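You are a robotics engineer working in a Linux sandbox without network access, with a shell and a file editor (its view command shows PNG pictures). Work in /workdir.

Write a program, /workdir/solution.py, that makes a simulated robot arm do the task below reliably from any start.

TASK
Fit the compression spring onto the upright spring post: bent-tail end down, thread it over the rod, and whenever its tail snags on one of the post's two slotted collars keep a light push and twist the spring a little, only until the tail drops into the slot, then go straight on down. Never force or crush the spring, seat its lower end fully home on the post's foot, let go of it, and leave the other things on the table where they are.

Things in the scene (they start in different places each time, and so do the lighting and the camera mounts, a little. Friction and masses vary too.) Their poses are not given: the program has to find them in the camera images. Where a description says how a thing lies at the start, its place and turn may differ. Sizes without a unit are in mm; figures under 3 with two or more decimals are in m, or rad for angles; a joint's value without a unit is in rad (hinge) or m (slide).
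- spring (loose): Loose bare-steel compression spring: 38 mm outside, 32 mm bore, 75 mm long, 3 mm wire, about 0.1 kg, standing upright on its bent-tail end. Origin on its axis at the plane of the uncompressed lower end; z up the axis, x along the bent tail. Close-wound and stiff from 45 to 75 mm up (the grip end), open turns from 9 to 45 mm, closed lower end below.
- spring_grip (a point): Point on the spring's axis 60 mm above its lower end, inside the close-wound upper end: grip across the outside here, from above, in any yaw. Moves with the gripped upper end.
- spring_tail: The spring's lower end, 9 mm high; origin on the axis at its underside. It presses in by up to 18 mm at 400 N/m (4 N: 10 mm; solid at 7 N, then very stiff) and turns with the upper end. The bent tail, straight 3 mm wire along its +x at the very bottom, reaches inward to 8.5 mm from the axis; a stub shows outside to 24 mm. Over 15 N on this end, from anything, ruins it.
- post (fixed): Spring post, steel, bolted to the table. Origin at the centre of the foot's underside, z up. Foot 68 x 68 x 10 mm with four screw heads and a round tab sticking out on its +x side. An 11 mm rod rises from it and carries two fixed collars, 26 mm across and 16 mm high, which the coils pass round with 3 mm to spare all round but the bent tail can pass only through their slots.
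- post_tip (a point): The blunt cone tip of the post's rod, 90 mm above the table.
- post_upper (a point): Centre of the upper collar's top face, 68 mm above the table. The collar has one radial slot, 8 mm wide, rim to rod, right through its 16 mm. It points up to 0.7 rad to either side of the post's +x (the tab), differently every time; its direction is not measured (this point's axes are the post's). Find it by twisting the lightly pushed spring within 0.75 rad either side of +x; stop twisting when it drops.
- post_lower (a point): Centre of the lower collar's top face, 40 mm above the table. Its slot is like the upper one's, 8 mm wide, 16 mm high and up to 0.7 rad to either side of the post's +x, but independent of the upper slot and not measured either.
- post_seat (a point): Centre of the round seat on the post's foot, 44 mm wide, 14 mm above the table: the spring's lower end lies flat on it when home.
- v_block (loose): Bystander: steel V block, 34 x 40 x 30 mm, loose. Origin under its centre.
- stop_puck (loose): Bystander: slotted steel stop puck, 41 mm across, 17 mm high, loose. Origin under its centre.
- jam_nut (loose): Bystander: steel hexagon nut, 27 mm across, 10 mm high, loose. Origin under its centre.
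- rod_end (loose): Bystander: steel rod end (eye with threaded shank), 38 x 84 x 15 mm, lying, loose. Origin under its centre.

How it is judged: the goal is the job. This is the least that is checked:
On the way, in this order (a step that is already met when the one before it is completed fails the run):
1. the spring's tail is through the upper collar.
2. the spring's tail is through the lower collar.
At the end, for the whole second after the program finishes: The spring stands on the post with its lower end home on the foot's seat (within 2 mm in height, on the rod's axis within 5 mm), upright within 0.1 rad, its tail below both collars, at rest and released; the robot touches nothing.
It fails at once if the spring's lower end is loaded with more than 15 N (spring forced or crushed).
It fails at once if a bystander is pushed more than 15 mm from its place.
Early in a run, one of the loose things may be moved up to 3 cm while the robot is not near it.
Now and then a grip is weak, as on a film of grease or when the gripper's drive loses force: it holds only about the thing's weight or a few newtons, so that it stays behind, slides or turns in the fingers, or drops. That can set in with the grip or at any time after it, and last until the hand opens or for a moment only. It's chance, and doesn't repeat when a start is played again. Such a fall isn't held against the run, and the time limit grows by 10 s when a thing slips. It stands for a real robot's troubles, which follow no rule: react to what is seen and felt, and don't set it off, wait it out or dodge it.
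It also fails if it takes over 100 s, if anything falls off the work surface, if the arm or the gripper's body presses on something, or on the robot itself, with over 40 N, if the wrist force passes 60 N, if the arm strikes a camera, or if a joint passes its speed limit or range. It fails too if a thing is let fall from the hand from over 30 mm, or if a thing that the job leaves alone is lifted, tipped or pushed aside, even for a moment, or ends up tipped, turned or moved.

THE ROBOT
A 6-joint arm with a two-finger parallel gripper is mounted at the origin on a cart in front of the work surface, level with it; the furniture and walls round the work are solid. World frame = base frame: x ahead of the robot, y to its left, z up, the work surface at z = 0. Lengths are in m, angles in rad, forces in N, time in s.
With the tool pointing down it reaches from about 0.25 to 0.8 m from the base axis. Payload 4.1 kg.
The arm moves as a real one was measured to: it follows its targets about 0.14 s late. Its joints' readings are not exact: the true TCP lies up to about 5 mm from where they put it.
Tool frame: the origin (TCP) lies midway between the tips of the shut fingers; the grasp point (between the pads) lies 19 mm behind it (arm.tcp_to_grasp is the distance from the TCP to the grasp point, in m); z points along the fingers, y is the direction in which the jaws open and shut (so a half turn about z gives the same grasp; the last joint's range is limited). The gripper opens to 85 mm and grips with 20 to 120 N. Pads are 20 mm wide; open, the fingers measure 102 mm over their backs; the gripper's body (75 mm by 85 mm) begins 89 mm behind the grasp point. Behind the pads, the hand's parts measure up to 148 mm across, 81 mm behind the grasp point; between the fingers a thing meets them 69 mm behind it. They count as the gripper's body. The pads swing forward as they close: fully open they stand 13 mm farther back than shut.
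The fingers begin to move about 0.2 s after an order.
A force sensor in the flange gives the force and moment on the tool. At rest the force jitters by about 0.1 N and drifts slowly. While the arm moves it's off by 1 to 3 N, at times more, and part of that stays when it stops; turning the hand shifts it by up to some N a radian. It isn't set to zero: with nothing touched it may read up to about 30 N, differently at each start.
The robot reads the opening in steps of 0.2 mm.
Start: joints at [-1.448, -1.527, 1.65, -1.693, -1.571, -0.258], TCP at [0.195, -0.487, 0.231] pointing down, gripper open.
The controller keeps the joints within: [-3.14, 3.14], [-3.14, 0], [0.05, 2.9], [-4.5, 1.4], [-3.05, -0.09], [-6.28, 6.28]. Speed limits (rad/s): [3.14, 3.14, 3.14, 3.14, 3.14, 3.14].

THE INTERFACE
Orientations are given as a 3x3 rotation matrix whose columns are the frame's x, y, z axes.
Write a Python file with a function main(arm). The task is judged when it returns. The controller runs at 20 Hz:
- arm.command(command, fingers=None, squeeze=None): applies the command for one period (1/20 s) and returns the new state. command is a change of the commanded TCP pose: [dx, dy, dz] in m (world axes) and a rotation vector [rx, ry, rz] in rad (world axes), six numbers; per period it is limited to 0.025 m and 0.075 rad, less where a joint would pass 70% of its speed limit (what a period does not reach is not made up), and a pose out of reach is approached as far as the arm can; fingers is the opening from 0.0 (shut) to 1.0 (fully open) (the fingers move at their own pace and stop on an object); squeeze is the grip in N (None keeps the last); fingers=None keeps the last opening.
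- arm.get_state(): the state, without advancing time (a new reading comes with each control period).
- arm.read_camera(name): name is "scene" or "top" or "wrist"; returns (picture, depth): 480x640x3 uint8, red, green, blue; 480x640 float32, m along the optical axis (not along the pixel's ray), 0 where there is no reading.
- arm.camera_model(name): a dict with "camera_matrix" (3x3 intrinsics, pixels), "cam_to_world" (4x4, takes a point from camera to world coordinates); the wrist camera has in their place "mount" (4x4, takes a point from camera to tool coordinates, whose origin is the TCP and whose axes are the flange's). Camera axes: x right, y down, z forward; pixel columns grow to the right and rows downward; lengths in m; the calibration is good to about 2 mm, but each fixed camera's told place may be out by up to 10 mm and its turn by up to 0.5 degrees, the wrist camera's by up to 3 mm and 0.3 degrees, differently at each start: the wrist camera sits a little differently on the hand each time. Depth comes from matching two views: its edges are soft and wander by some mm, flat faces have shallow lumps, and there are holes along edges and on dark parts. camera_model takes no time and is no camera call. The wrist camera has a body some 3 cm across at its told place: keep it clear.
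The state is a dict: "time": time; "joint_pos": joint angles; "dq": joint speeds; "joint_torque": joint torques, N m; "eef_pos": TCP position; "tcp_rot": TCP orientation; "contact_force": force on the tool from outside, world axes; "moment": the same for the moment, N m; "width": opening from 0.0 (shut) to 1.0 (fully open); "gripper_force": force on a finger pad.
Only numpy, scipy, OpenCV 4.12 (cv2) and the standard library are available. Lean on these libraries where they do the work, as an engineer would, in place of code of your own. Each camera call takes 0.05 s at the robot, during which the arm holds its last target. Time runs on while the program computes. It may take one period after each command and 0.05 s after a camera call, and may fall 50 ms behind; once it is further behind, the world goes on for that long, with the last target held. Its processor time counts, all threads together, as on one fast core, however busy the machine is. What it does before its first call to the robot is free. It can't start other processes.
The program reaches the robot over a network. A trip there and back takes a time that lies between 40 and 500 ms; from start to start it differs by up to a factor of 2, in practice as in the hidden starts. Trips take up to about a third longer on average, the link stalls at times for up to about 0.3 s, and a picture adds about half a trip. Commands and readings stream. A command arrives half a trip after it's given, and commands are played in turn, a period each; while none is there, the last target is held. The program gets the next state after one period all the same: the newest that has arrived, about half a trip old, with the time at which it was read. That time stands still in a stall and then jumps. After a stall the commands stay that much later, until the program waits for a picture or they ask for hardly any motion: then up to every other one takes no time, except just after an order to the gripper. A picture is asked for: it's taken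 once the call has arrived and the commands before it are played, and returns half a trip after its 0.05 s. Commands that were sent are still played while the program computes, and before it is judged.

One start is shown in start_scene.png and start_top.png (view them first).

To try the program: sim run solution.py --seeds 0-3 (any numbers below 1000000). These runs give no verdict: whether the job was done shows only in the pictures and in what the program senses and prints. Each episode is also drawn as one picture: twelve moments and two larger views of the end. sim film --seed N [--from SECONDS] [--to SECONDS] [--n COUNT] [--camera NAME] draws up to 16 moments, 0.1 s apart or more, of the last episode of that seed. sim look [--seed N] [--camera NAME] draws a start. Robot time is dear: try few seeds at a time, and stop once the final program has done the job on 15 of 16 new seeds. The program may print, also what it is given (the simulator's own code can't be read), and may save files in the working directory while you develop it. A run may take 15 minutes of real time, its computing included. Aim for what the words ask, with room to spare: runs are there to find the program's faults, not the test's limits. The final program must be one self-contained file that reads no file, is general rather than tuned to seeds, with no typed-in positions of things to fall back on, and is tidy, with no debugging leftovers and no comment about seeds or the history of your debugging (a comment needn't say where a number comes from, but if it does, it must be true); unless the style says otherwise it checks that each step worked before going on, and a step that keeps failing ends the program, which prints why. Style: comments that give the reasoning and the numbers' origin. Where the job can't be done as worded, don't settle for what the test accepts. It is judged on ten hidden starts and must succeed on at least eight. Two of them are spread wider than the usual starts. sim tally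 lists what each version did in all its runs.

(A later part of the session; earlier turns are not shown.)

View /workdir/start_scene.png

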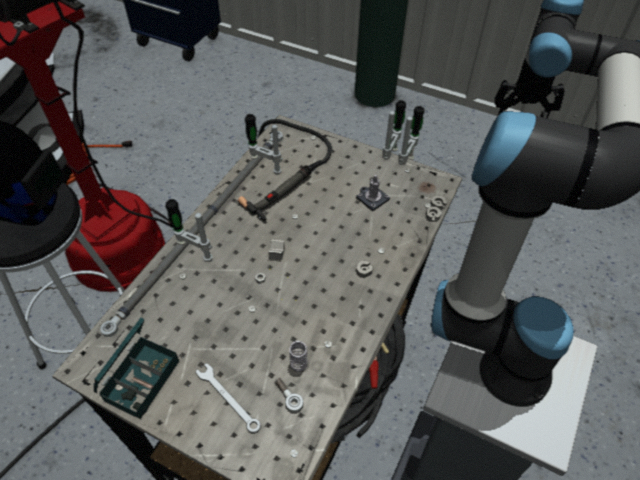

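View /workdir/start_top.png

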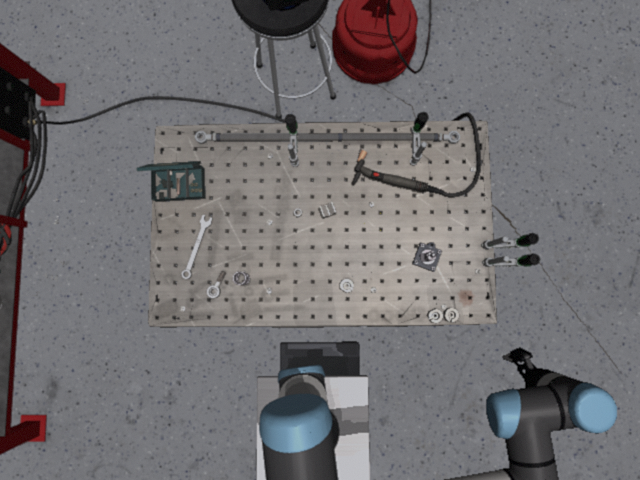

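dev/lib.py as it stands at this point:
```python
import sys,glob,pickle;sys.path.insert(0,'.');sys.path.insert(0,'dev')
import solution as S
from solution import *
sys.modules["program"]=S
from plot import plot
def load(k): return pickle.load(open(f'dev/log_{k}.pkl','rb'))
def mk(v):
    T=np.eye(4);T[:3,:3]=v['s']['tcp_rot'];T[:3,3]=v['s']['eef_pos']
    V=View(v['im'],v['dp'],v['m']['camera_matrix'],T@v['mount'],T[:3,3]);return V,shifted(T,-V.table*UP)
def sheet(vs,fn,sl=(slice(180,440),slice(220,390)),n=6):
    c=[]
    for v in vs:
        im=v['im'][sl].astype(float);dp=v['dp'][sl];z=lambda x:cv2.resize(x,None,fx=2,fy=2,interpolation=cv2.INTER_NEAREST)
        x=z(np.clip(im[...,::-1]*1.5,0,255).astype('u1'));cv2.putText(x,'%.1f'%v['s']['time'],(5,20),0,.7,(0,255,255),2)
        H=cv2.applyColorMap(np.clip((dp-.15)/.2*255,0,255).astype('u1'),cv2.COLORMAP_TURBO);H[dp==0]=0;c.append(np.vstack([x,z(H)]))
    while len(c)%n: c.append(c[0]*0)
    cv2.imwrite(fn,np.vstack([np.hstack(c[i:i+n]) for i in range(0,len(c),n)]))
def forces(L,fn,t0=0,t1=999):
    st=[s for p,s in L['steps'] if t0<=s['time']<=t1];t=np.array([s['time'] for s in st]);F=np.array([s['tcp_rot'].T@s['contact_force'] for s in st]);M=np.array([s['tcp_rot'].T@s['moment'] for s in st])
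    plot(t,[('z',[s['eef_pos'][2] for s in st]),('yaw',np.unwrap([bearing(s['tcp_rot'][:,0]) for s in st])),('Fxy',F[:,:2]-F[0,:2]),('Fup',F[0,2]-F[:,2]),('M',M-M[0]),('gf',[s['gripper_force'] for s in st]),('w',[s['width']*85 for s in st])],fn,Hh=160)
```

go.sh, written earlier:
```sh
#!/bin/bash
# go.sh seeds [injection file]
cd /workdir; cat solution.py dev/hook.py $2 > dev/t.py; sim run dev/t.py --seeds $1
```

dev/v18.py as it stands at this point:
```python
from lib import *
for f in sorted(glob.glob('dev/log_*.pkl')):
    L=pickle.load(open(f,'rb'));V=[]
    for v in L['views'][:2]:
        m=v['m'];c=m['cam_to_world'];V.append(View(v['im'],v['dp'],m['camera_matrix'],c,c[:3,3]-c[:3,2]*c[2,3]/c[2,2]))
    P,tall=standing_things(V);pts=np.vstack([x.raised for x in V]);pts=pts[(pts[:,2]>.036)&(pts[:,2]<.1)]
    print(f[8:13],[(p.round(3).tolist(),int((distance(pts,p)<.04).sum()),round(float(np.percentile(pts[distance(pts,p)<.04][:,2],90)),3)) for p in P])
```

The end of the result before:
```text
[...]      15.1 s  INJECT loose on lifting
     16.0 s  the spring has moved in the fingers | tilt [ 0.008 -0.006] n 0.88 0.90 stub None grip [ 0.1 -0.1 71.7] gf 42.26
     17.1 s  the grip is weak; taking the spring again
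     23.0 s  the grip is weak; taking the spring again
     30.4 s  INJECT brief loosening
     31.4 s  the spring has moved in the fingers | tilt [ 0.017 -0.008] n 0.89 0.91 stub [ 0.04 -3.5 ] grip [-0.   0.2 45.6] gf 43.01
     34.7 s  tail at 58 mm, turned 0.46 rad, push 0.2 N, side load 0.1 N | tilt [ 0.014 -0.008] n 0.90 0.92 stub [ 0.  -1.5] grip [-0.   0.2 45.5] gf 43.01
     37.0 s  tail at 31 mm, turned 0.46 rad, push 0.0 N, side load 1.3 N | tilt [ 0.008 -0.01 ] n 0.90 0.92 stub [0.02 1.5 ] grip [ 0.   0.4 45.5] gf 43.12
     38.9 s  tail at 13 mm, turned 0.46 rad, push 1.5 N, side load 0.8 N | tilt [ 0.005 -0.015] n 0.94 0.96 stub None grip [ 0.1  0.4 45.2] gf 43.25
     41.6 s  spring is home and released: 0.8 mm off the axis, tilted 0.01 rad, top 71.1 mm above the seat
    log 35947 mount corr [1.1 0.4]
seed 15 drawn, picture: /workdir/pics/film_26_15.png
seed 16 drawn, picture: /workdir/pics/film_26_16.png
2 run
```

```bash
cd /workdir; cat dev/i_slots.py > dev/i_up2.py; cat >> dev/i_up2.py <<'E'
_w=Job.watch
def _ww(self,fresh=False):
    a,b=_w(self,fresh)
    if not fresh and .05<self.held()[2,3]<.066 and LOG.get('n',0)<2: LOG['n']=LOG.get('n',0)+1;a=True
    return a,b
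Job.watch=_ww
E
sed 's/>0.08:/>0.15:/' dev/i_carry.py > dev/i_carry2.py
dev/go.sh 14 dev/i_up2.py;  dev/go.sh 17,18 dev/i_carry2.py
```

```bash
cd /workdir; cat solution.py | sed -n '1,480p'
```

```text
seed 14: ran (58.95 s, 0.65 s of it while the program computed)
  peaks (forces smoothed over 0.04 s; joint_speed as a share of its limit): {'wrist_N': 3.42, 'joint_speed': 0.48}
  printed:
      6.6 s  post at [ 0.4903 -0.2937], yaw 0.28; slots seem to be at 0.32 and -0.62
      6.6 s  INJECT wrong slots {0.068: -0.1799999999999986, 0.04: 0.6199999999999994}
     10.1 s  spring at [0.4679 0.2086], tail toward 1.70
     18.1 s  the spring has moved in the fingers | tilt [ 0.019 -0.024] n 0.87 0.88 stub [0.04 2.  ] grip [ 0.4  0.2 45.5] gf 48.34
     21.5 s  tail at 69 mm, turned -0.18 rad, push 4.4 N, side load 1.7 N | tilt [ 0.003 -0.016] n 0.89 0.90 stub [ 0.08 11.  ] grip [ 0.5  0.5 45.3] gf 48.68
     23.3 s  tail at 69 mm, turned -0.43 rad, push 4.4 N, side load 1.2 N | tilt [-0.003 -0.016] n 0.89 0.91 stub [ 0.06 11.  ] grip [ 0.8  0.3 45.6] gf 48.70
     24.4 s  the grip is too weak to keep a push
     27.4 s  taking the spring again on the post, leaning 0.65 rad
     33.6 s  tail at 67 mm, turned -0.37 rad, push 2.9 N, side load 1.1 N | tilt [-0.013 -0.012] n 0.88 0.91 stub [ 0.02 10.5 ] grip [ 1.3  0.5 41.2] gf 43.26
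     35.5 s  tail at 67 mm, turned -0.09 rad, push 3.7 N, side load 0.5 N | tilt [ 0.   -0.01] n 0.90 0.92 stub [0.02 9.  ] grip [ 1.5  0.7 41.3] gf 43.26
     37.0 s  tail at 57 mm, turned 0.07 rad, push -0.7 N, side load 0.1 N | tilt [ 0.012 -0.012] n 0.90 0.92 stub [0. 1.] grip [ 0.8  0.3 41.2] gf 42.94
     39.2 s  tail at 38 mm, turned 0.07 rad, push 3.0 N, side load 1.1 N | tilt [-0.009 -0.015] n 0.91 0.93 stub [ 0. 10.] grip [ 1.7  0.5 41.1] gf 43.22
     41.1 s  tail at 40 mm, turned 0.35 rad, push 3.7 N, side load 0.9 N | tilt [ 0.001 -0.008] n 0.89 0.92 stub [0.  9.5] grip [ 1.7  0.7 41.1] gf 43.22
     43.1 s  tail at 40 mm, turned 0.63 rad, push 3.5 N, side load 0.9 N | tilt [ 0.005 -0.013] n 0.90 0.93 stub [ 0. 11.] grip [ 2.1  0.7 41.1] gf 43.27
     44.4 s  tail at 39 mm, turned 0.75 rad, push 3.5 N, side load 1.0 N | tilt [ 0.008 -0.009] n 0.89 0.92 stub [ 0.02 10.  ] grip [ 2.2  0.6 41.2] gf 43.21
     46.3 s  tail at 40 mm, turned 0.47 rad, push 4.2 N, side load 1.2 N | tilt [ 0.011 -0.009] n 0.91 0.92 stub [0.02 9.  ] grip [ 2.1  0.4 41. ] gf 43.29
     47.5 s  tail at 39 mm, turned 0.37 rad, push 3.5 N, side load 1.3 N | tilt [ 0.008 -0.011] n 0.90 0.93 stub [ 0.02 10.  ] grip [ 2.1  0.4 41.2] gf 43.36
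     49.4 s  tail at 40 mm, turned 0.09 rad, push 3.6 N, side load 1.2 N | tilt [ 0.006 -0.004] n 0.91 0.92 stub [ 0.02 10.  ] grip [ 2.   0.5 41.1] gf 43.32
     51.2 s  tail at 38 mm, turned -0.19 rad, push 2.9 N, side load 1.0 N | tilt [ 0.002 -0.004] n 0.91 0.93 stub [0. 9.] grip [ 1.8  0.4 41. ] gf 43.32
     53.0 s  tail at 30 mm, turned -0.43 rad, push -0.4 N, side load 0.3 N | tilt [ 0.01  -0.008] n 0.89 0.92 stub [-0.02  2.  ] grip [ 1.   0.4 41.5] gf 42.94
     54.8 s  tail at 14 mm, turned -0.43 rad, push 2.0 N, side load 0.6 N | tilt [-0.012 -0.007] n 0.93 0.95 stub None grip [ 1.7  0.4 41.2] gf 43.11
     57.5 s  spring is home and released: 0.7 mm off the axis, tilted 0.01 rad, top 71.8 mm above the seat
    log 36411 mount corr [ 1.2 -0.5]
seed 14 drawn, picture: /workdir/pics/film_27_14.png
1 run
seed 17: ran (41.16 s, 0.17 s of it while the program computed)
  peaks (forces smoothed over 0.04 s; joint_speed as a share of its limit): {'wrist_N': 1.75, 'joint_speed': 0.45}
  printed:
      7.3 s  post at [ 0.6028 -0.2309], yaw -0.12; slots seem to be at 0.14 and 0.16
     10.9 s  spring at [0.41   0.1835], tail toward -0.88
     17.3 s  INJECT drop in carry
     18.3 s  the spring fell from the hand
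     22.8 s  spring at [ 0.4993 -0.0054], tail toward -0.28
     33.1 s  tail at 59 mm, turned 0.14 rad, push -0.0 N, side load 0.1 N | tilt [ 0.002 -0.009] n 0.88 0.90 stub [-0.02  3.  ] grip [ 0.   0.3 41.6] gf 42.65
     35.3 s  tail at 31 mm, turned 0.14 rad, push 0.2 N, side load 0.1 N | tilt [-0.003 -0.007] n 0.89 0.91 stub [0.01 2.5 ] grip [-0.   0.1 41.5] gf 42.65
     37.1 s  tail at 15 mm, turned 0.14 rad, push 2.1 N, side load 0.5 N | tilt [-0.008 -0.006] n 0.95 0.96 stub None grip [ 0.2  0.3 41.2] gf 42.73
     39.8 s  spring is home and released: 0.5 mm off the axis, tilted 0.01 rad, top 71.6 mm above the seat
    log 38332 mount corr [-2.2  0.5]
seed 18: ran (44.03 s, 0.17 s of it while the program computed)
  peaks (forces smoothed over 0.04 s; joint_speed as a share of its limit): {'wrist_N': 1.7, 'joint_speed': 0.47}
  printed:
      7.2 s  post at [ 0.4007 -0.2496], yaw -0.34; slots seem to be at 0.12 and 0.34
     10.7 s  spring at [0.4769 0.2413], tail toward -3.08
     18.0 s  INJECT drop in carry
     19.1 s  the spring fell from the hand
     24.5 s  spring at [0.4466 0.0502], tail toward 1.66
     36.3 s  tail at 60 mm, turned 0.12 rad, push 0.6 N, side load 0.2 N | tilt [ 0.015 -0.009] n 0.89 0.92 stub [-0.02  3.  ] grip [ 0.1  0.3 41. ] gf 42.82
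     38.4 s  tail at 31 mm, turned 0.12 rad, push -0.2 N, side load 0.0 N | tilt [ 0.007 -0.006] n 0.90 0.91 stub [-0.04  3.  ] grip [ 0.   0.2 41. ] gf 42.82
     40.3 s  tail at 14 mm, turned 0.12 rad, push 1.9 N, side load 1.1 N | tilt [-0.002  0.003] n 0.95 0.97 stub None grip [ 0.2  0.3 40.6] gf 42.97
     42.6 s  spring is home and released: 0.6 mm off the axis, tilted 0.01 rad, top 71.3 mm above the seat
    log 36057 mount corr [ 1.5 -0.4]
seed 17 drawn, picture: /workdir/pics/film_29_17.png
seed 18 drawn, picture: /workdir/pics/film_29_18.png
2 run
```

```text
"""Fit a compression spring onto a post with two slotted collars.

The fixed cameras only say roughly where things stand. Everything exact is measured with the wrist
camera, post and held spring in the same picture, so that the errors of arm and mount cancel.

Poses are 4x4 matrices in the base frame, with heights counted from the table as last seen.
A spring pose has its origin at the uncompressed lower end, z up the axis and x along the tail.
"""
from collections import deque, namedtuple

import cv2
import numpy as np
from scipy import ndimage
from scipy.optimize import least_squares
from scipy.spatial.transform import Rotation

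MM = 1e-3
PERIOD = 0.05
UP = np.array([0.0, 0.0, 1.0])

# Spring and post, from the task description.
LENGTH, COIL_R, WIRE_R, GRIP_AT = 75 * MM, 17.5 * MM, 1.5 * MM, 60 * MM
STIFFNESS = 400.0
SAG = 2.5 * MM  # its own weight, about 1 N, presses the lower end in this far
TIP, UPPER, LOWER, SEAT = 90 * MM, 68 * MM, 40 * MM, 14 * MM
COLLAR_R, SLOT_RANGE, TWIST_RANGE = 13 * MM, 0.7, 0.75
# The foot's screw heads, measured in wrist pictures.
SCREWS = 26 * MM * np.array([[1, 1], [1, -1], [-1, 1], [-1, -1]])
SCREW_TOP = 15 * MM

PUSH = 10 * MM  # 4 N: plain to feel, and 8 mm short of solid
RUB = 2.5  # a side load worth easing; the tail's friction on a collar was measured at about 1 N
LEVER = 0.24  # from the force sensor to the held spring's lower end, measured as moment over force
# A 3 mm tail in an 8 mm slot has 5 mm / 13 mm = 0.38 rad of play. A shorter twist than that can
# neither skip the slot nor, should the drop go unfelt, drive the tail into its far wall.
TWIST_STEP = 0.28
SQUEEZE = 40.0
LOOK_HEIGHT = 0.115  # fingertips clear the post; a pixel is 0.8 mm on the table
TRAVEL_HEIGHT = 0.2  # above the clamps at the table's edge
HOVER = TIP + 35 * MM  # clears the tip even if the spring has slid down to the fingertips
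WIDE, NARROW = 85 * MM, 58 * MM  # openings: full, and 10 mm clear of the spring for tight places
LEAN = 0.6  # tilt of the hand when it takes a lying spring
ATTEMPTS = 5

Post = namedtuple("Post", "centre yaw slots")
Tube = namedtuple("Tube", "top axis count share")


class Failure(Exception):
    """The job cannot go on."""


class Retry(Exception):
    """The spring is no longer in the hand: find it and take it again."""


# ---------------------------------------------------------------- geometry

def wrap(angle):
    return (angle + np.pi) % (2 * np.pi) - np.pi


def unit(v):
    return v / np.linalg.norm(v)


def heading(angle):
    return np.array([np.cos(angle), np.sin(angle), 0.0])


def bearing(v):
    return np.arctan2(v[1], v[0])


def rotation(vector):
    return Rotation.from_rotvec(vector).as_matrix()


def frame(origin, z, x_hint):
    pose = np.eye(4)
    x = unit(x_hint - z * (x_hint @ z))
    pose[:3] = np.column_stack([x, np.cross(z, x), z, origin])
    return pose


def upright(xy, height, yaw):
    return frame([xy[0], xy[1], height], UP, heading(yaw))


def hand_down(xy, height, yaw):
    return frame([xy[0], xy[1], height], -UP, heading(yaw))


def shifted(pose, offset):
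    pose = pose.copy()
    pose[:3, 3] += offset
    return pose


def inside(pose, points):
    """The points in the pose's own coordinates."""
    return (points - pose[:3, 3]) @ pose[:3, :3]


def gap(a, b):
    """Distance and angle between two poses."""
    return np.linalg.norm(a[:3, 3] - b[:3, 3]), Rotation.from_matrix(a[:3, :3].T @ b[:3, :3]).magnitude()


def polar(centre, angle, along, across, z):
    """Points `along` and `across` the ray that leaves `centre` at `angle`; arguments broadcast."""
    angle, along, across, z = np.broadcast_arrays(angle, along, across, z)
    c, s = np.cos(angle), np.sin(angle)
    return np.stack([centre[0] + c * along - s * across, centre[1] + s * along + c * across, z], -1)


def distance(points, xy):
    return np.linalg.norm(points[..., :2] - xy[:2], axis=-1)


def mean(values, axis):
    """Mean that skips missing depth readings."""
    ok = np.isfinite(values)
    return np.where(ok, values, 0).sum(axis) / np.maximum(ok.sum(axis), 1)


# ---------------------------------------------------------------- pictures

class View:
    """A colour and depth picture, levelled about `pivot` so that the table in it is the plane z = 0."""

    def __init__(self, picture, depth, intrinsics, camera, pivot):
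        self.intrinsics, self.depth, self.valid = intrinsics, depth, depth > 0
        v, u = np.indices(depth.shape, dtype=np.float32)
        fx, fy, cx, cy = (float(intrinsics[i]) for i in ((0, 0), (1, 1), (0, 2), (1, 2)))
        local = np.dstack([(u - cx) / fx * depth, (v - cy) / fy * depth, depth])
        rot, eye = camera[:3, :3], camera[:3, 3]

        flat = local[::5, ::5][self.valid[::5, ::5]] @ rot.T + eye
        flat = flat[(np.abs(flat[:, 2]) < 0.03) & (flat[:, 0] > 0.25)]  # nearer lies the robot's cart
        if len(flat) < 200:
            raise Failure("the camera does not see the table")
        design = np.c_[flat[:, :2] - pivot[:2], np.ones(len(flat))]
        keep = np.abs(flat[:, 2] - np.median(flat[:, 2])) < 0.01
        for _ in range(5):
            plane = np.linalg.lstsq(design[keep], flat[keep, 2], rcond=None)[0]
            off = flat[:, 2] - design @ plane
            keep = np.abs(off) < 2.5 * off[keep].std()
        level = rotation([-plane[1], plane[0], 0])
        self.table = plane[2]
        self.rot, self.eye = level @ rot, level @ (eye - pivot) + pivot - self.table * UP
        self.grid = cv2.transform(local, np.c_[self.rot, self.eye])
        self.height = np.where(self.valid, self.grid[..., 2], np.nan)
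        self.raised = self.grid[self.height > 5 * MM].astype(float)

        red, green, blue = cv2.split(picture.astype(np.float32))
        light = (red + green + blue) / 3 + 5
        self.shade = np.log(light)
        self.blue = (blue - red) / light  # steel is bluer than the table, lit or in shadow

    def project(self, points):
        c = (points - self.eye) @ self.rot @ self.intrinsics.T
        return c[..., 0] / c[..., 2], c[..., 1] / c[..., 2], c[..., 2]

    def sample(self, image, points, order=1):
        u, v, _ = self.project(points)
        return ndimage.map_coordinates(image, [v, u], order=order, mode="nearest")

    def emptiness(self, points, scale):
        """0 where a surface is seen at or before a point, 1 where it lies `scale` or more behind."""
        seen = self.sample(self.depth, points, order=0)
        return np.where(seen > 0, np.clip((seen - self.project(points)[2]) / scale, 0, 1), np.nan)

    def near(self, xy, radius, low, high):
        points = self.raised[(self.raised[:, 2] > low) & (self.raised[:, 2] < high)]
        return points[distance(points, xy) < radius]


def standing_things(views):
    """Places of slim things 4 to 10 cm high, likeliest post first, and points of the higher clutter.

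    The fixed cameras blur the spring and post to about 5 and 7 cm. All else on the table is either
    lower than 4 cm or part of something higher than 10 cm.
    """
    points = np.vstack([view.raised for view in views])
    points = points[(points[:, 0] > 0.28) & (distance(points, np.zeros(2)) < 0.85)]
    tall = points[(points[:, 2] > 0.105) & (points[:, 2] < 0.3)]
    points = points[(points[:, 2] > 0.036) & (points[:, 2] < 0.1)]
    edges = np.arange(-0.9, 0.9, 0.005)
    density = ndimage.gaussian_filter(np.histogram2d(points[:, 0], points[:, 1], [edges, edges])[0], 3)
    found = []
    for cell in np.argwhere((density == ndimage.maximum_filter(density, 13)) & (density > 0.2)):
        blob = points[distance(points, edges[cell]) < 0.04]
        xy = blob[:, :2].mean(0)
        if clear_of(tall, xy):
            found.append((len(blob), np.percentile(blob[:, 2], 90), xy))
    found.sort(key=lambda f: -f[0])
    found[:2] = sorted(found[:2], key=lambda f: -f[1])
    return [xy for _, _, xy in found[:5]], tall


def clear_of(clutter, xy):
    return np.sum(distance(clutter, xy) < 0.07) < 10


def outline_post(view, guess):
    """Centre and yaw of a post seen from above, by the foot's corners and tab; None if it is no post."""
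    top = view.near(guess, 0.05, 0.06, 0.095)
    if len(top) < 200:
        return None
    centre = np.median(top[:, :2], axis=0)
    yaws = np.arange(-np.pi, np.pi, 0.02)

    def plate(angles, radii):
        points = polar(centre, yaws[:, None, None] + np.reshape(angles, (-1, 1)), radii * MM, 0, 0.01)
        h = view.sample(view.height, points, order=0)
        return mean(np.where(np.isnan(h), h, (h > 0.005) & (h < 0.02)), (1, 2))

    corners = plate(np.add.outer(np.pi / 4 + np.arange(4) * np.pi / 2, [-0.1, 0, 0.1]), np.arange(30, 50))
    tab = plate([-0.12, 0, 0.12], np.arange(36, 47))
    best = np.argmax(3 * corners + tab)
    return (centre, yaws[best]) if corners[best] > 0.55 and tab[best] > 0.6 else None


def fit_screws(view, centre, yaw, reach):
    """Centre and yaw of the post from its screw heads, bright rings round dark sockets; or None."""
    step = 0.25 * MM
    half, slack = 22, round(reach / step)
    r = np.hypot(*np.mgrid[-half:half + 1, -half:half + 1]) * step
    template = np.interp(r, np.array([1.6, 3.0, 4.5, 5.9]) * MM, [0, 1, 1, 0.4]).astype(np.float32)
    gx, gy = np.mgrid[-half - slack:half + slack + 1, -half - slack:half + slack + 1] * step
    expected, seen = [], []
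    for at in polar(centre, yaw, SCREWS[:, 0], SCREWS[:, 1], 0)[:, :2]:
        patch = view.sample(view.shade, polar(at, 0, gx, gy, SCREW_TOP))
        match = cv2.matchTemplate(patch, template, cv2.TM_CCOEFF_NORMED)
        if match.max() > 0.68:
            expected.append(at - centre)
            seen.append(at - centre + (np.array(np.unravel_index(match.argmax(), match.shape)) - slack) * step)
    if len(seen) < 2:
        return None
    expected, seen = np.array(expected) @ [1, 1j], np.array(seen) @ [1, 1j]
    turn = np.angle(np.vdot(expected - expected.mean(), seen - seen.mean()))
    shifts = seen - expected * np.exp(1j * turn)
    if np.abs(shifts - shifts.mean()).max() > 0.8 * MM:
        return None
    return centre + [shifts.mean().real, shifts.mean().imag], yaw + turn


def slot_direction(sightings, yaw, collar):
    """Angle from the post's +x at which the (view, post centre) sightings look into a collar's rim."""
    angles = np.arange(-1.2, 1.2, 0.02)
    radii, heights = np.array([[10.5], [11.5], [12.5]]) * MM, collar - np.arange(1, 10, 2) * MM
    empty = np.max([mean(view.emptiness(polar(centre, yaw + angles[:, None, None], radii, 0, heights), 4 * MM), (1, 2))
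                    for view, centre in sightings], axis=0)
    best = ndimage.gaussian_filter1d(empty ** 2, 12, mode="constant").argmax()  # the slot spans 0.7 rad
    return float(np.clip(angles[best], -SLOT_RANGE, SLOT_RANGE))


def find_tail(view, centre, ruled_out):
    """Direction of the tail, seen down the standing spring's bore as a blue, slightly raised spoke."""
    angles = np.arange(-np.pi, np.pi, 0.02)
    radii = np.arange(9.5, 14.1, 0.75)[:, None] * MM
    score = np.zeros(len(angles))
    # Each cue is divided by the contrast that a tail gives in it.
    for image, order in ((view.blue / 0.05, 1), (np.clip(view.height, -MM, 4 * MM) / (2 * MM), 0)):
        spoke, left, right = (
            mean(view.sample(image, polar(centre, angles[:, None, None], radii, np.array(across) * MM, WIRE_R), order), (1, 2))
            for across in ((-0.8, 0, 0.8), (2.6, 3.3, 4), (-2.6, -3.3, -4)))
        score += spoke - 0.5 * np.maximum(left, right) - 0.25 * (left + right)
    if ruled_out is not None:
        score[np.abs(wrap(angles - ruled_out)) < 1.0] = -np.inf
    return angles[score.argmax()]


def find_stub(view, spring):
    """Turn of the stub from the pose's x and how far the lower end is pressed in; None if unseen."""
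    angles, squashes = np.arange(-1.2, 1.2, 0.02), np.arange(-5, 19) * MM

    def solid(across):
        points = polar((0, 0), angles[:, None, None, None], np.arange(20, 24)[:, None] * MM,
                       np.array(across) * MM, WIRE_R + squashes[:, None, None])
        empty = view.emptiness(points @ spring[:3, :3].T + spring[:3, 3], 20 * MM)
        return 1 - np.nan_to_num(empty, nan=0.65).mean((2, 3))  # holes in the depth line the edges

    score = solid((-0.7, 0, 0.7)) - np.maximum(solid((3, 4)), solid((-3, -4)))
    if score.max() < 0.42:  # a stub gives 0.55 and more, a hole in the depth 0.35
        return None
    i, j = np.nonzero(score > 0.85 * score.max())
    return np.median(angles[i]), np.median(squashes[j])


def fit_tube(points, eye, top, axis):
    """Fit the coil's wall to depth points, starting from a guess of its top's centre and its axis."""
    points = points[::max(1, len(points) // 700)]
    sight = (eye - points) / np.linalg.norm(eye - points, axis=1, keepdims=True)

    def misfit(top, axis):
        along = (points - top) @ axis
        radial = points - top - along[:, None] * axis
        r = np.linalg.norm(radial, axis=1) + 1e-9
        # Depth lies 1.1 mm before the wire's centre on the close turns and sinks in between the open ones.
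        proud = np.interp(along, [-35 * MM, -25 * MM], [0.0, 1.1 * MM])
        return r - COIL_R - proud * np.tanh(np.einsum("ij,ij->i", radial, sight) / r / 0.05), along

    def nudged(p):
        return top + across @ p[:2] * MM, unit(axis + across @ p[2:] * MM / LENGTH)

    for scale in (4 * MM, 1.2 * MM):
        across = frame(top, axis, np.array([0.6, 0.7, 0.4]))[:3, :2]
        top, axis = nudged(least_squares(lambda p: misfit(*nudged(p))[0] / scale, np.zeros(4),
                                         loss="cauchy", max_nfev=20, ftol=1e-4).x)
        wall, along = misfit(top, axis)
        on_wall = np.abs(wall) < 2.5 * MM
        if on_wall.sum() < 50:
            return Tube(top, axis, 0, 0.0)
        top = top + axis * np.percentile(along[on_wall], 96)
    return Tube(top, axis, on_wall.mean(), on_wall.sum() / np.sum(wall < 12 * MM))


def best_tube(points, eye, guesses):
    """The best fit from the (top, axis) guesses, or None if the points are no spring."""
    if len(points) < 300:
        return None
    best = None
    for top, axis in guesses:
        tube = fit_tube(points, eye, top, axis)
        if best is None or tube.count > best.count:
            best = tube
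        if best.count > 0.8:
            break
    return best if best.count > 0.4 and best.share > 0.7 else None


def spring_pose(tube, x_hint):
    return frame(tube.top - LENGTH * tube.axis, tube.axis, x_hint)


def without_post(points, post):
    r = distance(points, post.centre)
    return points[((r > COLLAR_R + 1.5 * MM) | (points[:, 2] > TIP + 3 * MM))
                  & ((r > 0.055) | (points[:, 2] > SCREW_TOP + 3 * MM))]


def lying_spring(view, centre, reach, cell, turns):
    """Pose (x up, the tail being unseen) of a spring lying within `reach` of `centre`, or None.

    Its relief is matched against the height map, `cell` fine, in `turns` directions.
    """
    half = round(0.05 / cell)
    size = round(reach / cell) + half
    gx, gy = np.mgrid[-size:size + 1, -size:size + 1] * cell
    relief = np.nan_to_num(view.sample(view.height, polar(centre, 0, gx, gy, 0.028), order=0))
    smooth = lambda image: cv2.GaussianBlur(image.astype(np.float32), (0, 0), 3.5 * MM / cell)  # over a turn
    relief = smooth(np.where(relief < 0.1, np.maximum(relief, 0), 0))  # higher than that is the hand
    tx, ty = np.mgrid[-half:half + 1, -half:half + 1] * cell
    radius = COIL_R + WIRE_R
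    best = 0.0, None, None
    for angle in np.arange(turns) * 2 * np.pi / turns:
        along, across = tx * np.cos(angle) + ty * np.sin(angle) + LENGTH / 2, ty * np.cos(angle) - tx * np.sin(angle)
        # Seen through, the open turns average a third of their height.
        filled = np.interp(along / MM, [-2, 2, 7, 11, 42, 47, 73, 77], [0, 0.8, 0.8, 0.35, 0.35, 1, 1, 0])
        crest = radius + np.sqrt(np.maximum(radius ** 2 - across ** 2, 0))
        template = smooth(filled * (np.abs(across) < radius) * crest)
        around = (np.abs(across) < radius + 8 * MM) & (np.abs(along - LENGTH / 2) < LENGTH / 2 + 8 * MM)
        error = cv2.matchTemplate(relief, template, cv2.TM_SQDIFF, mask=around.astype(np.float32))
        score = 1 - error.min() / np.sum(template ** 2)
        if score > best[0]:
            best = score, heading(angle), (np.array(np.unravel_index(error.argmin(), error.shape)) + half - size) * cell
    score, axis, offset = best
    if score < 0.85:  # the spring scores over 0.9, the other things under 0.8
        return None
    return frame(np.r_[centre + offset, radius] - axis * LENGTH / 2, axis, UP)


def middle(spring):
    return (spring[:3, 3] + spring[:3, 2] * LENGTH / 2)[:2]


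def hand_fits(tool, points):
    """Whether the wrist is within easy reach and the hand, opened narrowly, clears the points."""
    x, y, z = inside(tool, points).T / MM
    camera = (z < -160) & (np.hypot(x - 78, y) < 35)
    x, y = np.abs(x), np.abs(y)
    fingers = (z < 3) & (x < 15) & (y < 46)
    linkage = (z < -35) & (x < 24) & (y < 70)
    body = (z < -80) & (x < 45) & (y < 80)
    wrist = distance(tool[:3, 3] - 0.27 * tool[:3, 2], np.zeros(2))
    return 0.28 < wrist < 0.76 and np.sum(fingers | linkage | body | camera) < 15


# ---------------------------------------------------------------- robot

class Robot:
    """Motion, fingers, force and wrist pictures. `pose` is the commanded tool pose."""

    def __init__(self, arm):
        self.arm, self.state, self.table = arm, arm.get_state(), 0.0
        model = arm.camera_model("wrist")
        self.intrinsics, self.mount = model["camera_matrix"], np.array(model["mount"])
        self.forces = deque([self.state["contact_force"][2]], maxlen=4)
        self.pose = self.measured()

    def measured(self):
        pose = np.eye(4)
        pose[:3, :3], pose[:3, 3] = self.state["tcp_rot"], self.state["eef_pos"] - self.table * UP
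        return pose

    def step(self, pose=None, **gripper):
        """One control period; returns whether it brought a new reading."""
        pose = self.pose if pose is None else pose
        turn = Rotation.from_matrix(pose[:3, :3] @ self.pose[:3, :3].T).as_rotvec()
        before = self.state["time"]
        self.state = self.arm.command(np.r_[pose[:3, 3] - self.pose[:3, 3], turn], **gripper)
        self.pose = pose
        fresh = self.state["time"] > before
        if fresh:
            self.forces.append(self.state["contact_force"][2])
        return fresh

    def path(self, goal):
        """The way to `goal` as a function on 0..1, with its length and its angle."""
        start = self.pose
        spin = wrap(bearing(goal[:3, 1]) - bearing(start[:3, 1]))
        if abs(spin) > 1 and abs(self.state["joint_pos"][5] - spin) > 4.2:  # keep the last joint off its stops
            spin -= 2 * np.pi * np.sign(spin)
        tilt = Rotation.from_matrix(rotation(-spin * UP) @ goal[:3, :3] @ start[:3, :3].T).as_rotvec()
        shift = goal[:3, 3] - start[:3, 3]

        def at(part):
            pose = shifted(start, part * shift)
            pose[:3, :3] = rotation(part * spin * UP) @ rotation(part * tilt) @ start[:3, :3]
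            return pose

        return at, np.linalg.norm(shift), np.hypot(spin, np.linalg.norm(tilt))

    def move(self, goal, speed=0.25, stop=lambda: False):
        """Go to `goal`, ramping up and down at 0.8 m/s^2 and 4 rad/s^2, unless `stop()`."""
        at, length, angle = self.path(goal)
        inertia = max(length / 0.8, angle / 4)
        # The controller passes 1.5 rad/s of the tool and 2.2 rad/s of a joint, and the last joint
        # must also undo the turn of the base.
        cruise = max(length / speed, angle / 1.4, (angle + length / 0.33) / 2, np.sqrt(inertia), PERIOD)
        pace = np.convolve(*(np.ones(int(time / PERIOD) + 1) for time in (cruise, inertia / cruise)))
        for part in np.cumsum(pace) / pace.sum():
            self.step(at(part))
            if stop():
                return

    def creep(self, goal, stop):
        """Feel toward `goal` at 20 mm/s and 0.25 rad/s until `stop()`.

        The target never leads the newest reading by more than 6 mm or 0.09 rad, which bounds the
        overshoot however late the readings come.
        """
        at, length, angle = self.path(goal)
        rate = PERIOD / max(length / 0.02, angle / 0.25, PERIOD)
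        part = 0.0
        for _ in range(int(4 / rate) + 40):
            lead, twist = gap(self.pose, self.measured())
            if lead < 6 * MM and twist < 0.09:
                part = min(1.0, part + rate)
            self.step(at(part))
            if part == 1.0 or stop():
                return

    def settle(self):
        """Wait for rest at the target, less the few tenths of a millimetre that the arm gives under a push."""
        goal = self.pose
        for _ in range(3):
            for _ in range(40):
                if self.step() and np.abs(self.state["dq"]).max() < 0.01:
                    lead, twist = gap(self.pose, self.measured())
                    if lead < 1 * MM and twist < 0.006:
                        return
            self.pose = self.measured()  # the controller has cut a step short
            self.move(goal, speed=0.05)
        raise Failure("the arm does not reach its target")

    def force(self):
        """Upward force, over the last four readings: that halves the 0.7 N of noise in motion."""
```

```bash
cd /workdir; cat > dev/v21.py <<'E'
from lib import *
import inspect
src=inspect.getsource(S.fit_screws).replace("        if match.max() > 0.68:","        SC.append(round(float(match.max()),2))\n        if match.max() > 0.68:").replace("    if np.abs(shifts - shifts.mean())","    SC.append('r%.2f'%(np.abs(shifts - shifts.mean()).max()*1e3))\n    if np.abs(shifts - shifts.mean())");exec(src)
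exec(inspect.getsource(S.find_tail).replace("return angles[score.argmax()]","a=angles[score.argmax()];return '%.2f/%.2f'%(score.max(),score[abs(wrap(angles-a))>.5].max())"))
exec(inspect.getsource(S.outline_post).replace("    return (centre","    SC.append('c%.2f t%.2f'%(corners[best],tab[best]))\n    return (centre"))
for f in sorted(glob.glob('dev/log_*.pkl')):
    L=pickle.load(open(f,'rb'));vs=L['views'];post=Post(*vs[-1]['post']);SC=[]
    outline_post(mk(vs[2])[0],post.centre)
    for v in vs[2:]:
        if v['post'] is None: fit_screws(mk(v)[0],post.centre,post.yaw,8*MM)
    J=Job.__new__(Job);J.post=post;T=[]
    for v in vs[5:]:
        if v['s']['width']>.9 and abs(v['s']['eef_pos'][2]-.118)<.006:
            V,_=mk(v)
            try:
                p=J.standing_at(V,V.eye[:2])
                if distance(V.eye,p)<.01:T.append(find_tail(V,p,None))
            except Retry: pass
    print(f[8:13],*SC,'| tail',*T)
E
python3 dev/v21.py
```

```bash
cd /workdir; cat solution.py | sed -n '480,900p'
```

```text
35947 c0.75 t0.97 0.98 0.96 0.96 0.97 r0.23 0.94 0.96 0.7 0.96 r0.28 0.97 0.83 0.92 0.9 r0.32 | tail 1.99/0.22
36057 c0.77 t1.00 0.96 0.75 0.85 0.93 r0.14 0.88 0.93 0.78 0.88 r0.14 0.92 0.88 0.88 0.8 r0.20 | tail 2.80/0.39 2.97/0.38
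36369 c0.73 t1.00 0.95 0.94 0.95 0.89 r0.16 0.92 0.95 0.79 0.88 r0.34 0.93 0.92 0.92 0.78 r0.22 | tail 2.42/0.19
36373 c0.74 t0.97 0.97 0.98 0.95 0.97 r0.00 0.91 0.96 0.74 0.94 r0.15 0.97 0.96 0.86 0.86 r0.20 | tail 3.25/0.27 2.97/0.27
36411 c0.75 t1.00 0.82 0.97 0.79 0.96 r0.20 0.93 0.94 0.59 0.94 r0.05 0.75 0.95 0.67 0.86 r0.16 | tail 2.34/0.21
36495 c0.75 t1.00 0.97 0.97 0.85 0.96 r0.17 0.94 0.96 0.81 0.77 r0.13 0.96 0.95 0.95 0.84 r0.00 | tail 2.62/0.29 2.22/0.30
36508 c0.74 t1.00 0.98 0.98 0.97 0.98 r0.17 0.95 0.98 0.69 0.97 r0.17 0.98 0.96 0.95 0.7 r0.25 | tail 2.36/0.27 2.21/0.21
36743 c0.76 t1.00 0.96 0.95 0.94 0.95 r0.23 0.93 0.94 0.82 0.79 r0.20 0.95 0.82 0.94 0.82 r0.34 | tail 2.15/0.24
37065 c0.76 t1.00 0.97 0.97 0.98 0.98 r0.20 0.96 0.97 0.75 0.96 r0.19 0.82 0.95 0.87 0.84 r0.26 | tail 1.92/0.29
37096 c0.74 t1.00 0.97 0.97 0.96 0.96 r0.13 0.95 0.96 0.74 0.91 r0.10 0.96 0.96 0.91 0.87 r0.13 | tail 1.87/0.27 2.06/0.26
37787 c0.75 t0.97 0.95 0.96 0.95 0.94 r0.17 0.88 0.94 0.64 0.91 r0.30 0.92 0.94 0.92 0.8 r0.17 | tail 2.49/0.30
38332 c0.75 t1.00 0.97 0.98 0.96 0.97 r0.17 0.79 0.95 0.73 0.93 r0.21 0.96 0.94 0.95 0.85 r0.17 | tail 2.46/0.27 1.99/0.18
38658 c0.76 t0.97 0.96 0.94 0.86 0.94 r0.23 0.91 0.93 0.87 0.88 r0.19 0.94 0.83 0.88 0.81 r0.17 | tail 1.90/0.37
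38865 c0.74 t0.97 0.96 0.97 0.96 0.96 r0.00 0.92 0.95 0.76 0.94 r0.19 0.95 0.95 0.82 0.91 r0.20 | tail 2.05/0.24
38928 c0.73 t1.00 0.95 0.97 0.95 0.95 r0.17 0.87 0.84 0.74 0.93 r0.17 0.94 0.91 0.8 0.81 r0.17 | tail 2.59/0.22
39083 c0.77 t1.00 0.96 0.95 0.75 0.72 r0.20 0.84 0.93 0.81 0.72 r0.16 0.91 0.88 0.88 0.87 r0.31 | tail 1.94/0.37
39144 c0.75 t0.94 0.97 0.96 0.97 0.96 r0.00 0.93 0.92 0.75 0.7 r0.21 0.95 0.88 0.93 0.7 r0.14 | tail 2.17/0.24
```

```text
        """Upward force, over the last four readings: that halves the 0.7 N of noise in motion."""
        return np.mean(self.forces)

    def renew_force(self):
        self.forces.clear()
        while len(self.forces) < self.forces.maxlen:
            self.step()

    def moment(self):
        """In the tool's axes, in which the sensor's offset changes least."""
        return self.state["tcp_rot"].T @ self.state["moment"]

    def width(self):
        return self.state["width"] * WIDE

    def holding(self):
        return 28 * MM < self.width() < 44 * MM

    def firm(self):
        return self.state["gripper_force"] > 0.85 * SQUEEZE

    def open(self, width):
        self.step(fingers=width / WIDE)
        for _ in range(60):
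            if self.step() and abs(self.width() - width) < 3 * MM:
                return
        raise Failure("the gripper does not open")

    def close(self):
        self.step(fingers=0.0, squeeze=SQUEEZE)
        widths = deque(maxlen=5)
        for _ in range(60):
            if self.step():
                widths.append(self.width())
                if len(widths) == widths.maxlen and max(widths) < 44 * MM and np.ptp(widths) < 0.3 * MM:
                    break

    def look(self):
        self.settle()
        picture, depth = self.arm.read_camera("wrist")
        self.state = self.arm.get_state()
        tool = shifted(self.measured(), self.table * UP)
        view = View(picture, depth, self.intrinsics, tool @ self.mount, tool[:3, 3])
        self.pose = shifted(self.pose, (self.table - view.table) * UP)
        self.table = view.table
        return view

    def look_down_on(self, xy, height=LOOK_HEIGHT, yaw=None):
        """A picture with the camera, not the fingers, straight above `xy`."""
        goal = hand_down(xy, height, bearing(self.pose[:3, 1]) + np.pi / 2 if yaw is None else yaw)
        self.move(shifted(goal, -goal[:3, :2] @ self.mount[:2, 3]))
        return self.look()

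    def rise_to(self, height):
        self.move(shifted(self.pose, max(0.0, height - self.pose[2, 3]) * UP), speed=0.2)

    def fixed_view(self, name):
        model = self.arm.camera_model(name)
        camera = np.array(model["cam_to_world"])
        aim = camera[:3, 3] - camera[:3, 2] * camera[2, 3] / camera[2, 2]  # where its axis meets the table
        return View(*self.arm.read_camera(name), model["camera_matrix"], camera, aim)


# ---------------------------------------------------------------- the job

class Job:
    def __init__(self, arm):
        self.robot = Robot(arm)
        self.grip_depth = GRIP_AT - arm.tcp_to_grasp  # from the TCP to the spring's lower end
        self.post = None
        self.tall = None  # points of the clamps and other high clutter
        self.home = None  # where the spring stood: a place known to be clear
        self.grip = None  # the spring's pose in the tool frame
        self.square = False  # it was taken standing and has not swung since: its tilt is known
        self.tail = None  # the tail's direction when last known
        self.wrong_tail = None
        self.free_forces, self.free_moment = [], None  # readings with the spring hanging free

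    def say(self, text):
        print(f"{self.robot.state['time']:5.1f} s  {text}")

    def run(self):
        self.survey()
        take = lambda: self.take_standing(self.home)
        for _ in range(ATTEMPTS):
            try:
                take()
                self.thread()
            except Retry as reason:
                self.say(reason)
            take = self.find_spring()
            if take is None:
                return
        raise Failure(f"the spring is not home after {ATTEMPTS} attempts")

    # ---- finding things

    def survey(self):
        robot = self.robot
        places, self.tall = standing_things([robot.fixed_view("top"), robot.fixed_view("scene")])
        for place in places:
            robot.rise_to(TRAVEL_HEIGHT)
            robot.move(hand_down(place - [robot.mount[0, 3], 0], TRAVEL_HEIGHT, 0.0))
            view = robot.look_down_on(place)
            outline = outline_post(view, place)
            if outline:
                self.measure_post(view, *outline)
                break
        else:
            raise Failure("no post found")
        others = [place for place in places if distance(place, self.post.centre) > 0.05]
        if not others:
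            raise Failure("no spring found")
        self.home = others[0]

    def measure_post(self, above, centre, yaw):
        """Place the post, note where its slots seem to be and calibrate the camera's place on the hand."""
        robot = self.robot
        centre, yaw = fit_screws(above, centre, yaw, 5 * MM) or (centre, yaw)
        upper = slot_direction([(above, centre)], yaw, UPPER)
        # Seen with the hand turned two ways, the post seems to move by the mount's error, turned along.
        sightings, design = [], []
        for turn in (-0.8, 0.8, 0.3, -0.3):
            robot.move(hand_down(centre, LOOK_HEIGHT, yaw + turn))
            view = robot.look()
            seen = fit_screws(view, centre, yaw, 8 * MM)
            if seen:
                sightings.append((view, seen[0]))
                design.append(np.c_[np.eye(2), robot.pose[:2, :2]])
            if len(sightings) == 2:
                break
        else:
            raise Failure("the post's screws cannot be made out")
        solution = np.linalg.solve(np.vstack(design), np.concatenate([seen for _, seen in sightings]))
        robot.mount[:2, 3] -= solution[2:]
        self.post = Post(solution[:2], yaw, {UPPER: upper, LOWER: slot_direction(sightings, yaw, LOWER)})
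        self.tail = yaw
        self.say(f"post at {np.round(self.post.centre, 4)}, yaw {yaw:.2f}; "
                 f"slots seem to be at {upper:.2f} and {self.post.slots[LOWER]:.2f}")

    def find_spring(self):
        """Back off and look. Returns the way to take the spring again, or None if it is home."""
        robot, post = self.robot, self.post
        robot.open(self.opening())
        self.back_off()
        if distance(robot.pose[:3, 3], post.centre) < 0.09:
            robot.move(hand_down(post.centre, robot.pose[2, 3], self.tail))
            spring = self.spring_on_post()
            if spring is not None:
                off = distance(spring[:3, 3] + spring[:3, 2] * GRIP_AT, post.centre)
                tilt = np.arccos(spring[2, 2])
                if spring[2, 3] < SEAT and off < 5 * MM and tilt < 0.1:
                    self.say(f"spring is home and released: {off / MM:.1f} mm off the axis, tilted {tilt:.2f} rad, "
                             f"top {(spring[2, 3] + LENGTH - SEAT) / MM:.1f} mm above the seat")
                    return None
                return lambda: self.take_from_post(spring)
        robot.rise_to(TRAVEL_HEIGHT)
        lost_at = robot.pose[:2, 3].copy()
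        for aside in ((0, 0), (-0.12, 0), (0, 0.25), (0, -0.25)):
            spot = lost_at + aside
            spot *= max(1.0, 0.42 / np.linalg.norm(spot))  # keeps the hand within reach
            view = robot.look_down_on(spot, height=0.26, yaw=0.0)
            lying = lying_spring(view, spot, 0.3, 3 * MM, 24)
            if lying is not None and clear_of(self.tall, middle(lying)):
                return lambda: self.take_standing(self.stand_up(middle(lying)))
            rim = without_post(view.near(spot, 0.3, 0.062, 0.08), post)
            for point in rim[::40]:
                ring = rim[distance(rim, point) < 0.045]
                place = ring[:, :2].mean(0)
                if len(ring) > 60 and distance(place, post.centre) > 0.04 and clear_of(self.tall, place):
                    return lambda: self.take_standing(place)
        raise Failure("the spring is nowhere to be seen")

    def spring_on_post(self):
        """Pose of the released spring on the post, or None."""
        view = self.robot.look()
        points = view.near(self.post.centre, 0.075, 0, TIP + LENGTH)
        points = without_post(points[inside(self.robot.pose, points)[:, 2] > -5 * MM], self.post)
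        if len(points) < 300 or np.percentile(points[:, 2], 90) < 0.06:
            return None
        rim = points[points[:, 2] > np.percentile(points[:, 2], 98) - 0.02].mean(0) + 0.006 * UP
        guesses = [(rim, unit(rim - np.r_[self.post.centre, rim[2] - lever])) for lever in (0.06, 0.04, 1.0)]
        tube = best_tube(points, view.eye, guesses)
        if tube is None:
            return None
        spring = spring_pose(tube, heading(self.tail))
        stub = find_stub(view, spring) if spring[2, 3] > SEAT else None
        if stub:
            spring[:3, :3] = spring[:3, :3] @ rotation(stub[0] * UP)
        return spring if distance(spring[:3, 3], self.post.centre) < 0.02 else None

    # ---- taking the spring

    def grasp(self, spring, tool):
        """Come in along the fingers and close them."""
        robot = self.robot
        robot.move(tool, speed=0.1)
        robot.settle()
        robot.close()
        self.grip, self.square = np.linalg.inv(robot.pose) @ spring, spring[2, 2] == 1
        if not robot.holding():
            raise Retry("the fingers missed the spring")

    def tool_for(self, spring):
        """The hand on the close-wound end with its camera over the tail, where it sees the stub."""
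        return frame(spring[:3, 3] + self.grip_depth * spring[:3, 2], -spring[:3, 2], spring[:3, 0])

    def standing_at(self, view, guess):
        points = without_post(view.near(guess, 0.075, 0.04, 0.085), self.post)
        if len(points) >= 300:
            top = np.r_[np.median(points[:, :2], axis=0), LENGTH - SAG]
            fit = least_squares(lambda xy: (distance(points, xy) - COIL_R) / (2 * MM), top[:2], loss="cauchy", x_scale=MM)
            if np.mean(np.abs(fit.fun) < 2) > 0.75 and np.percentile(points[:, 2], 95) > 0.062:
                return fit.x
        raise Retry("the spring does not stand where it was expected")

    def take_standing(self, place):
        robot = self.robot
        view = robot.look_down_on(place)
        place = self.standing_at(view, place)
        if distance(view.eye, place) > 10 * MM:  # from further aside the coils may hide the tail
            view = robot.look_down_on(place)
            place = self.standing_at(view, place)
        if self.grip is None:
            self.home = place
        self.tail, self.wrong_tail = find_tail(view, place, self.wrong_tail), None
        self.say(f"spring at {np.round(place, 4)}, tail toward {self.tail:.2f}")

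        for tries_left in (2, 1, 0):
            # Centre once more from the angle that the camera was calibrated for.
            robot.move(hand_down(place, 0.095, self.tail))
            view = robot.look()
            tube = best_tube(view.near(place, 0.04, 0.01, 0.085), view.eye, [(np.r_[place, LENGTH - SAG], UP)])
            if tube is None or tube.axis[2] < 0.99:
                raise Retry("the spring is not under the hand")
            place = (tube.top - (LENGTH - GRIP_AT) * tube.axis)[:2]
            spring = upright(place, tube.top[2] - LENGTH, self.tail)
            robot.open(self.opening())
            self.grasp(spring, self.tool_for(spring))

            robot.move(self.tool_at(shifted(spring, 0.03 * UP)), speed=0.1)
            slipped, squash = self.watch(fresh=True)
            if not slipped and squash is not None and (robot.firm() or not tries_left):
                return self.carry()
            self.let_go(upright(place, -SAG, self.tail))
            if not slipped and squash is None:
                self.wrong_tail = self.tail
                raise Retry("the tail is not where it seemed")
            self.say("the grip is weak; taking the spring again")
        raise Retry("the spring keeps slipping")

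    def carry(self):
        """Cross low, so that a drop does little harm, and rise well before the post."""
        robot, post = self.robot, self.post
        self.tail = post.yaw + post.slots[UPPER]
        start = self.held()
        way = np.linalg.norm(post.centre - start[:2, 3])
        lost = lambda: not robot.holding()
        robot.move(self.tool_at(shifted(start, (0.065 - start[2, 3]) * UP)), speed=0.15, stop=lost)
        short = post.centre + (start[:2, 3] - post.centre) * min(1.0, 0.07 / way)
        for goal in (upright(short, HOVER, self.tail), upright(post.centre, HOVER, self.tail)):
            if not lost():
                robot.move(self.tool_at(goal), speed=0.22, stop=lost)
        self.watch()
        self.free_forces.clear()
        self.tare()

    def take_from_post(self, spring):
        """Take the spring as it leans on a collar, then lift it just clear and straighten it."""
        robot = self.robot
        robot.move(shifted(self.tool_for(spring), 0.045 * spring[:3, 2]))
        spring = self.spring_on_post()
        if spring is None:
            raise Retry("the spring is not under the hand")
        self.say(f"taking the spring again on the post, leaning {np.arccos(spring[2, 2]):.2f} rad")
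        self.grasp(spring, self.tool_for(spring))
        self.watch(fresh=True)
        spring = self.held()
        tail_height = (spring @ [COLLAR_R, 0, SAG, 1])[2]
        robot.move(self.tool_at(upright(self.post.centre, tail_height + 3 * MM, bearing(spring[:3, 0]))), speed=0.02)
        self.watch()
        self.tare()

    def stand_up(self, place):
        """Stand a fallen spring on its tail end at its first place, and return that place.

        It is taken with the hand leaning over the close-wound end and set down with the hand leaning
        the rest of the right angle. Where there is no room for that it is first laid in the open.
        """
        robot = self.robot
        lost = lambda: not robot.holding()
        for _ in range(2):
            spring, clutter = self.lying_at(place)
            axis = spring[:3, 2]
            # 13 mm keeps the corners of a leaning pad 7 mm off the table.
            spots = [np.r_[(spring[:3, 3] + along * MM * axis)[:2], 13 * MM] for along in (55, 63, 48)]
            leaning = [frame(spot, -np.cos(LEAN) * UP - np.sin(LEAN) * axis, axis) for spot in spots]
            plumb = [frame(spot, -UP, axis * np.copysign(1, axis @ robot.pose[:3, 0])) for spot in spots]
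            tool = next((tool for tool in leaning + plumb if hand_fits(tool, clutter)), None)
            if tool is None:
                break
            erect = tool[2, 2] > -0.99
            self.say("standing the fallen spring up" if erect else "moving the fallen spring into the open")
            robot.open(NARROW)
            robot.move(shifted(tool, (LOOK_HEIGHT - tool[2, 3]) / tool[2, 2] * tool[:3, 2]))
            self.grasp(spring, tool)
            robot.rise_to(0.16)  # the spring's far end then clears the post

            side = np.cross(UP, unit(np.r_[self.home, 0]))  # the wrist is freest leaning sideways
            if erect:
                goals = [frame(np.r_[self.home, -SAG], UP, way) for way in (side, -side)]
            else:
                goals = [frame(np.r_[self.home, COIL_R + WIRE_R + MM] - way * LENGTH / 2, way, UP) for way in (side, -side)]
            goal = min(goals, key=lambda goal: (not hand_fits(self.tool_at(goal), self.fixtures()),
                                                robot.path(self.tool_at(goal))[2]))
            over = self.tool_at(goal)
            robot.move(shifted(over, (0.16 - over[2, 3]) * UP), stop=lost)
            robot.move(shifted(over, 0.025 * UP), speed=0.15, stop=lost)
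            if erect or lost():
                self.watch()
            self.let_go(frame(goal[:3, 3], goal[:3, 2], self.held()[:3, 0]))
            self.back_off()
            place = self.home
            if erect:
                return place
        raise Failure("the fallen spring lies where the hand cannot take it")

    def fixtures(self):
        """Points of the high clutter and of the post."""
        angles, heights = np.linspace(-np.pi, np.pi, 30)[:, None], np.linspace(SEAT, TIP, 10)
        return np.vstack([self.tall, polar(self.post.centre, angles, COLLAR_R, 0, heights).reshape(-1, 3)])

    def lying_at(self, place):
        """Pose of the fallen spring once it has stopped rolling, and the points of all else round it."""
        before = None
        for _ in range(6):
            view = self.robot.look_down_on(place)
            spring = lying_spring(view, place, 0.05, 1.5 * MM, 120)
            if spring is None:
                raise Retry("the spring has rolled on")
            place = middle(spring)
            if before is not None and distance(middle(before), place) < 3 * MM:
                # Depth pixels trail from the fingers' edges down to the table: leave those out.
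                trails = cv2.dilate((view.height > 0.1).astype(np.uint8), np.ones((21, 21), np.uint8))
                points = view.grid[(view.height > 8 * MM) & (trails == 0)]
                x, y, z = inside(spring, points).T
                others = points[(np.abs(y) > 25 * MM) | (np.abs(z - LENGTH / 2) > 48 * MM) | (x > 28 * MM)]
                return spring, np.vstack([others, self.fixtures()])
            before = spring
        raise Failure("the fallen spring does not come to rest")

    # ---- the spring in the hand

    def held(self):
        return self.robot.pose @ self.grip

    def tool_at(self, spring):
        return spring @ np.linalg.inv(self.grip)

    def opening(self):
        """Narrow where a fully opened finger could strike the post or things on the table."""
        tcp = self.robot.pose[:3, 3]
        return NARROW if 0.03 < distance(tcp, self.post.centre) < 0.09 or tcp[2] < 0.03 else WIDE

    def let_go(self, spring):
        self.robot.move(self.tool_at(spring), speed=0.04)
        self.robot.settle()
        self.robot.open(self.opening())

    def back_off(self):
        """Draw the open fingers off the spring along their length, then rise clear."""
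        robot = self.robot
        robot.move(shifted(robot.pose, -0.055 * robot.pose[:3, 2]), speed=0.15)
        robot.rise_to(LOOK_HEIGHT)
        robot.open(WIDE)

    def watch(self, fresh=False):
        """Measure the spring in the hand. Returns whether it slipped and the squash seen, if any."""
        robot = self.robot
        for _ in range(3):
            view = robot.look()
            if not robot.holding():
                raise Retry("the spring fell from the hand")
            expected, jaws = self.held(), robot.pose[:3, 1]
            local = inside(robot.pose, view.raised)
            between_fingers = (np.abs(local[:, 1]) < 16.5 * MM) & (local[:, 2] > -0.075)
            close_by = np.linalg.norm(local, axis=1) < 0.085
            points = without_post(view.raised[between_fingers & close_by], self.post)
            # Between flat pads it can only slide, turn, or swing about the line through them.
            pinch = expected[:3, 3] + GRIP_AT * expected[:3, 2]
            axes = [rotation(swing * jaws) @ expected[:3, 2] for swing in (0, 0.3, -0.3, 0.7, -0.7)]
            tube = best_tube(points, view.eye, [(pinch + (LENGTH - GRIP_AT) * axis, axis) for axis in axes])
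            if tube:
                break
        else:
            raise Failure("the spring in the hand cannot be made out")

        # The fit scatters by 0.01 rad in tilt and 0.04 rad in turn: three times that is a slip.
        seen = tube.top - (LENGTH - GRIP_AT) * tube.axis
        axis = unit(tube.axis - jaws * (tube.axis @ jaws))
        tilted = np.linalg.norm(axis - expected[:3, 2]) > 0.03
        self.square = self.square and not tilted
        axis = expected[:3, 2] if self.square else axis
        spring = frame(seen - GRIP_AT * axis, axis, expected[:3, 0])
        stub = find_stub(view, spring)
        turned = stub is not None and abs(stub[0]) > 0.12
        if turned or (stub and fresh):
            spring[:3, :3] = spring[:3, :3] @ rotation(stub[0] * UP)
        self.grip = np.linalg.inv(robot.pose) @ spring
        self.tail = bearing(spring[:3, 0])
        slipped = np.linalg.norm(seen - pinch) > (4 if fresh else 2) * MM or (not fresh and (tilted or turned))
        if slipped:
            self.say("the spring has moved in the fingers")
        return slipped, stub and stub[1]

    # ---- threading

    def tare(self):
        self.robot.renew_force()
        self.free_forces.extend(self.robot.forces)
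        self.free_moment = self.robot.moment()
```

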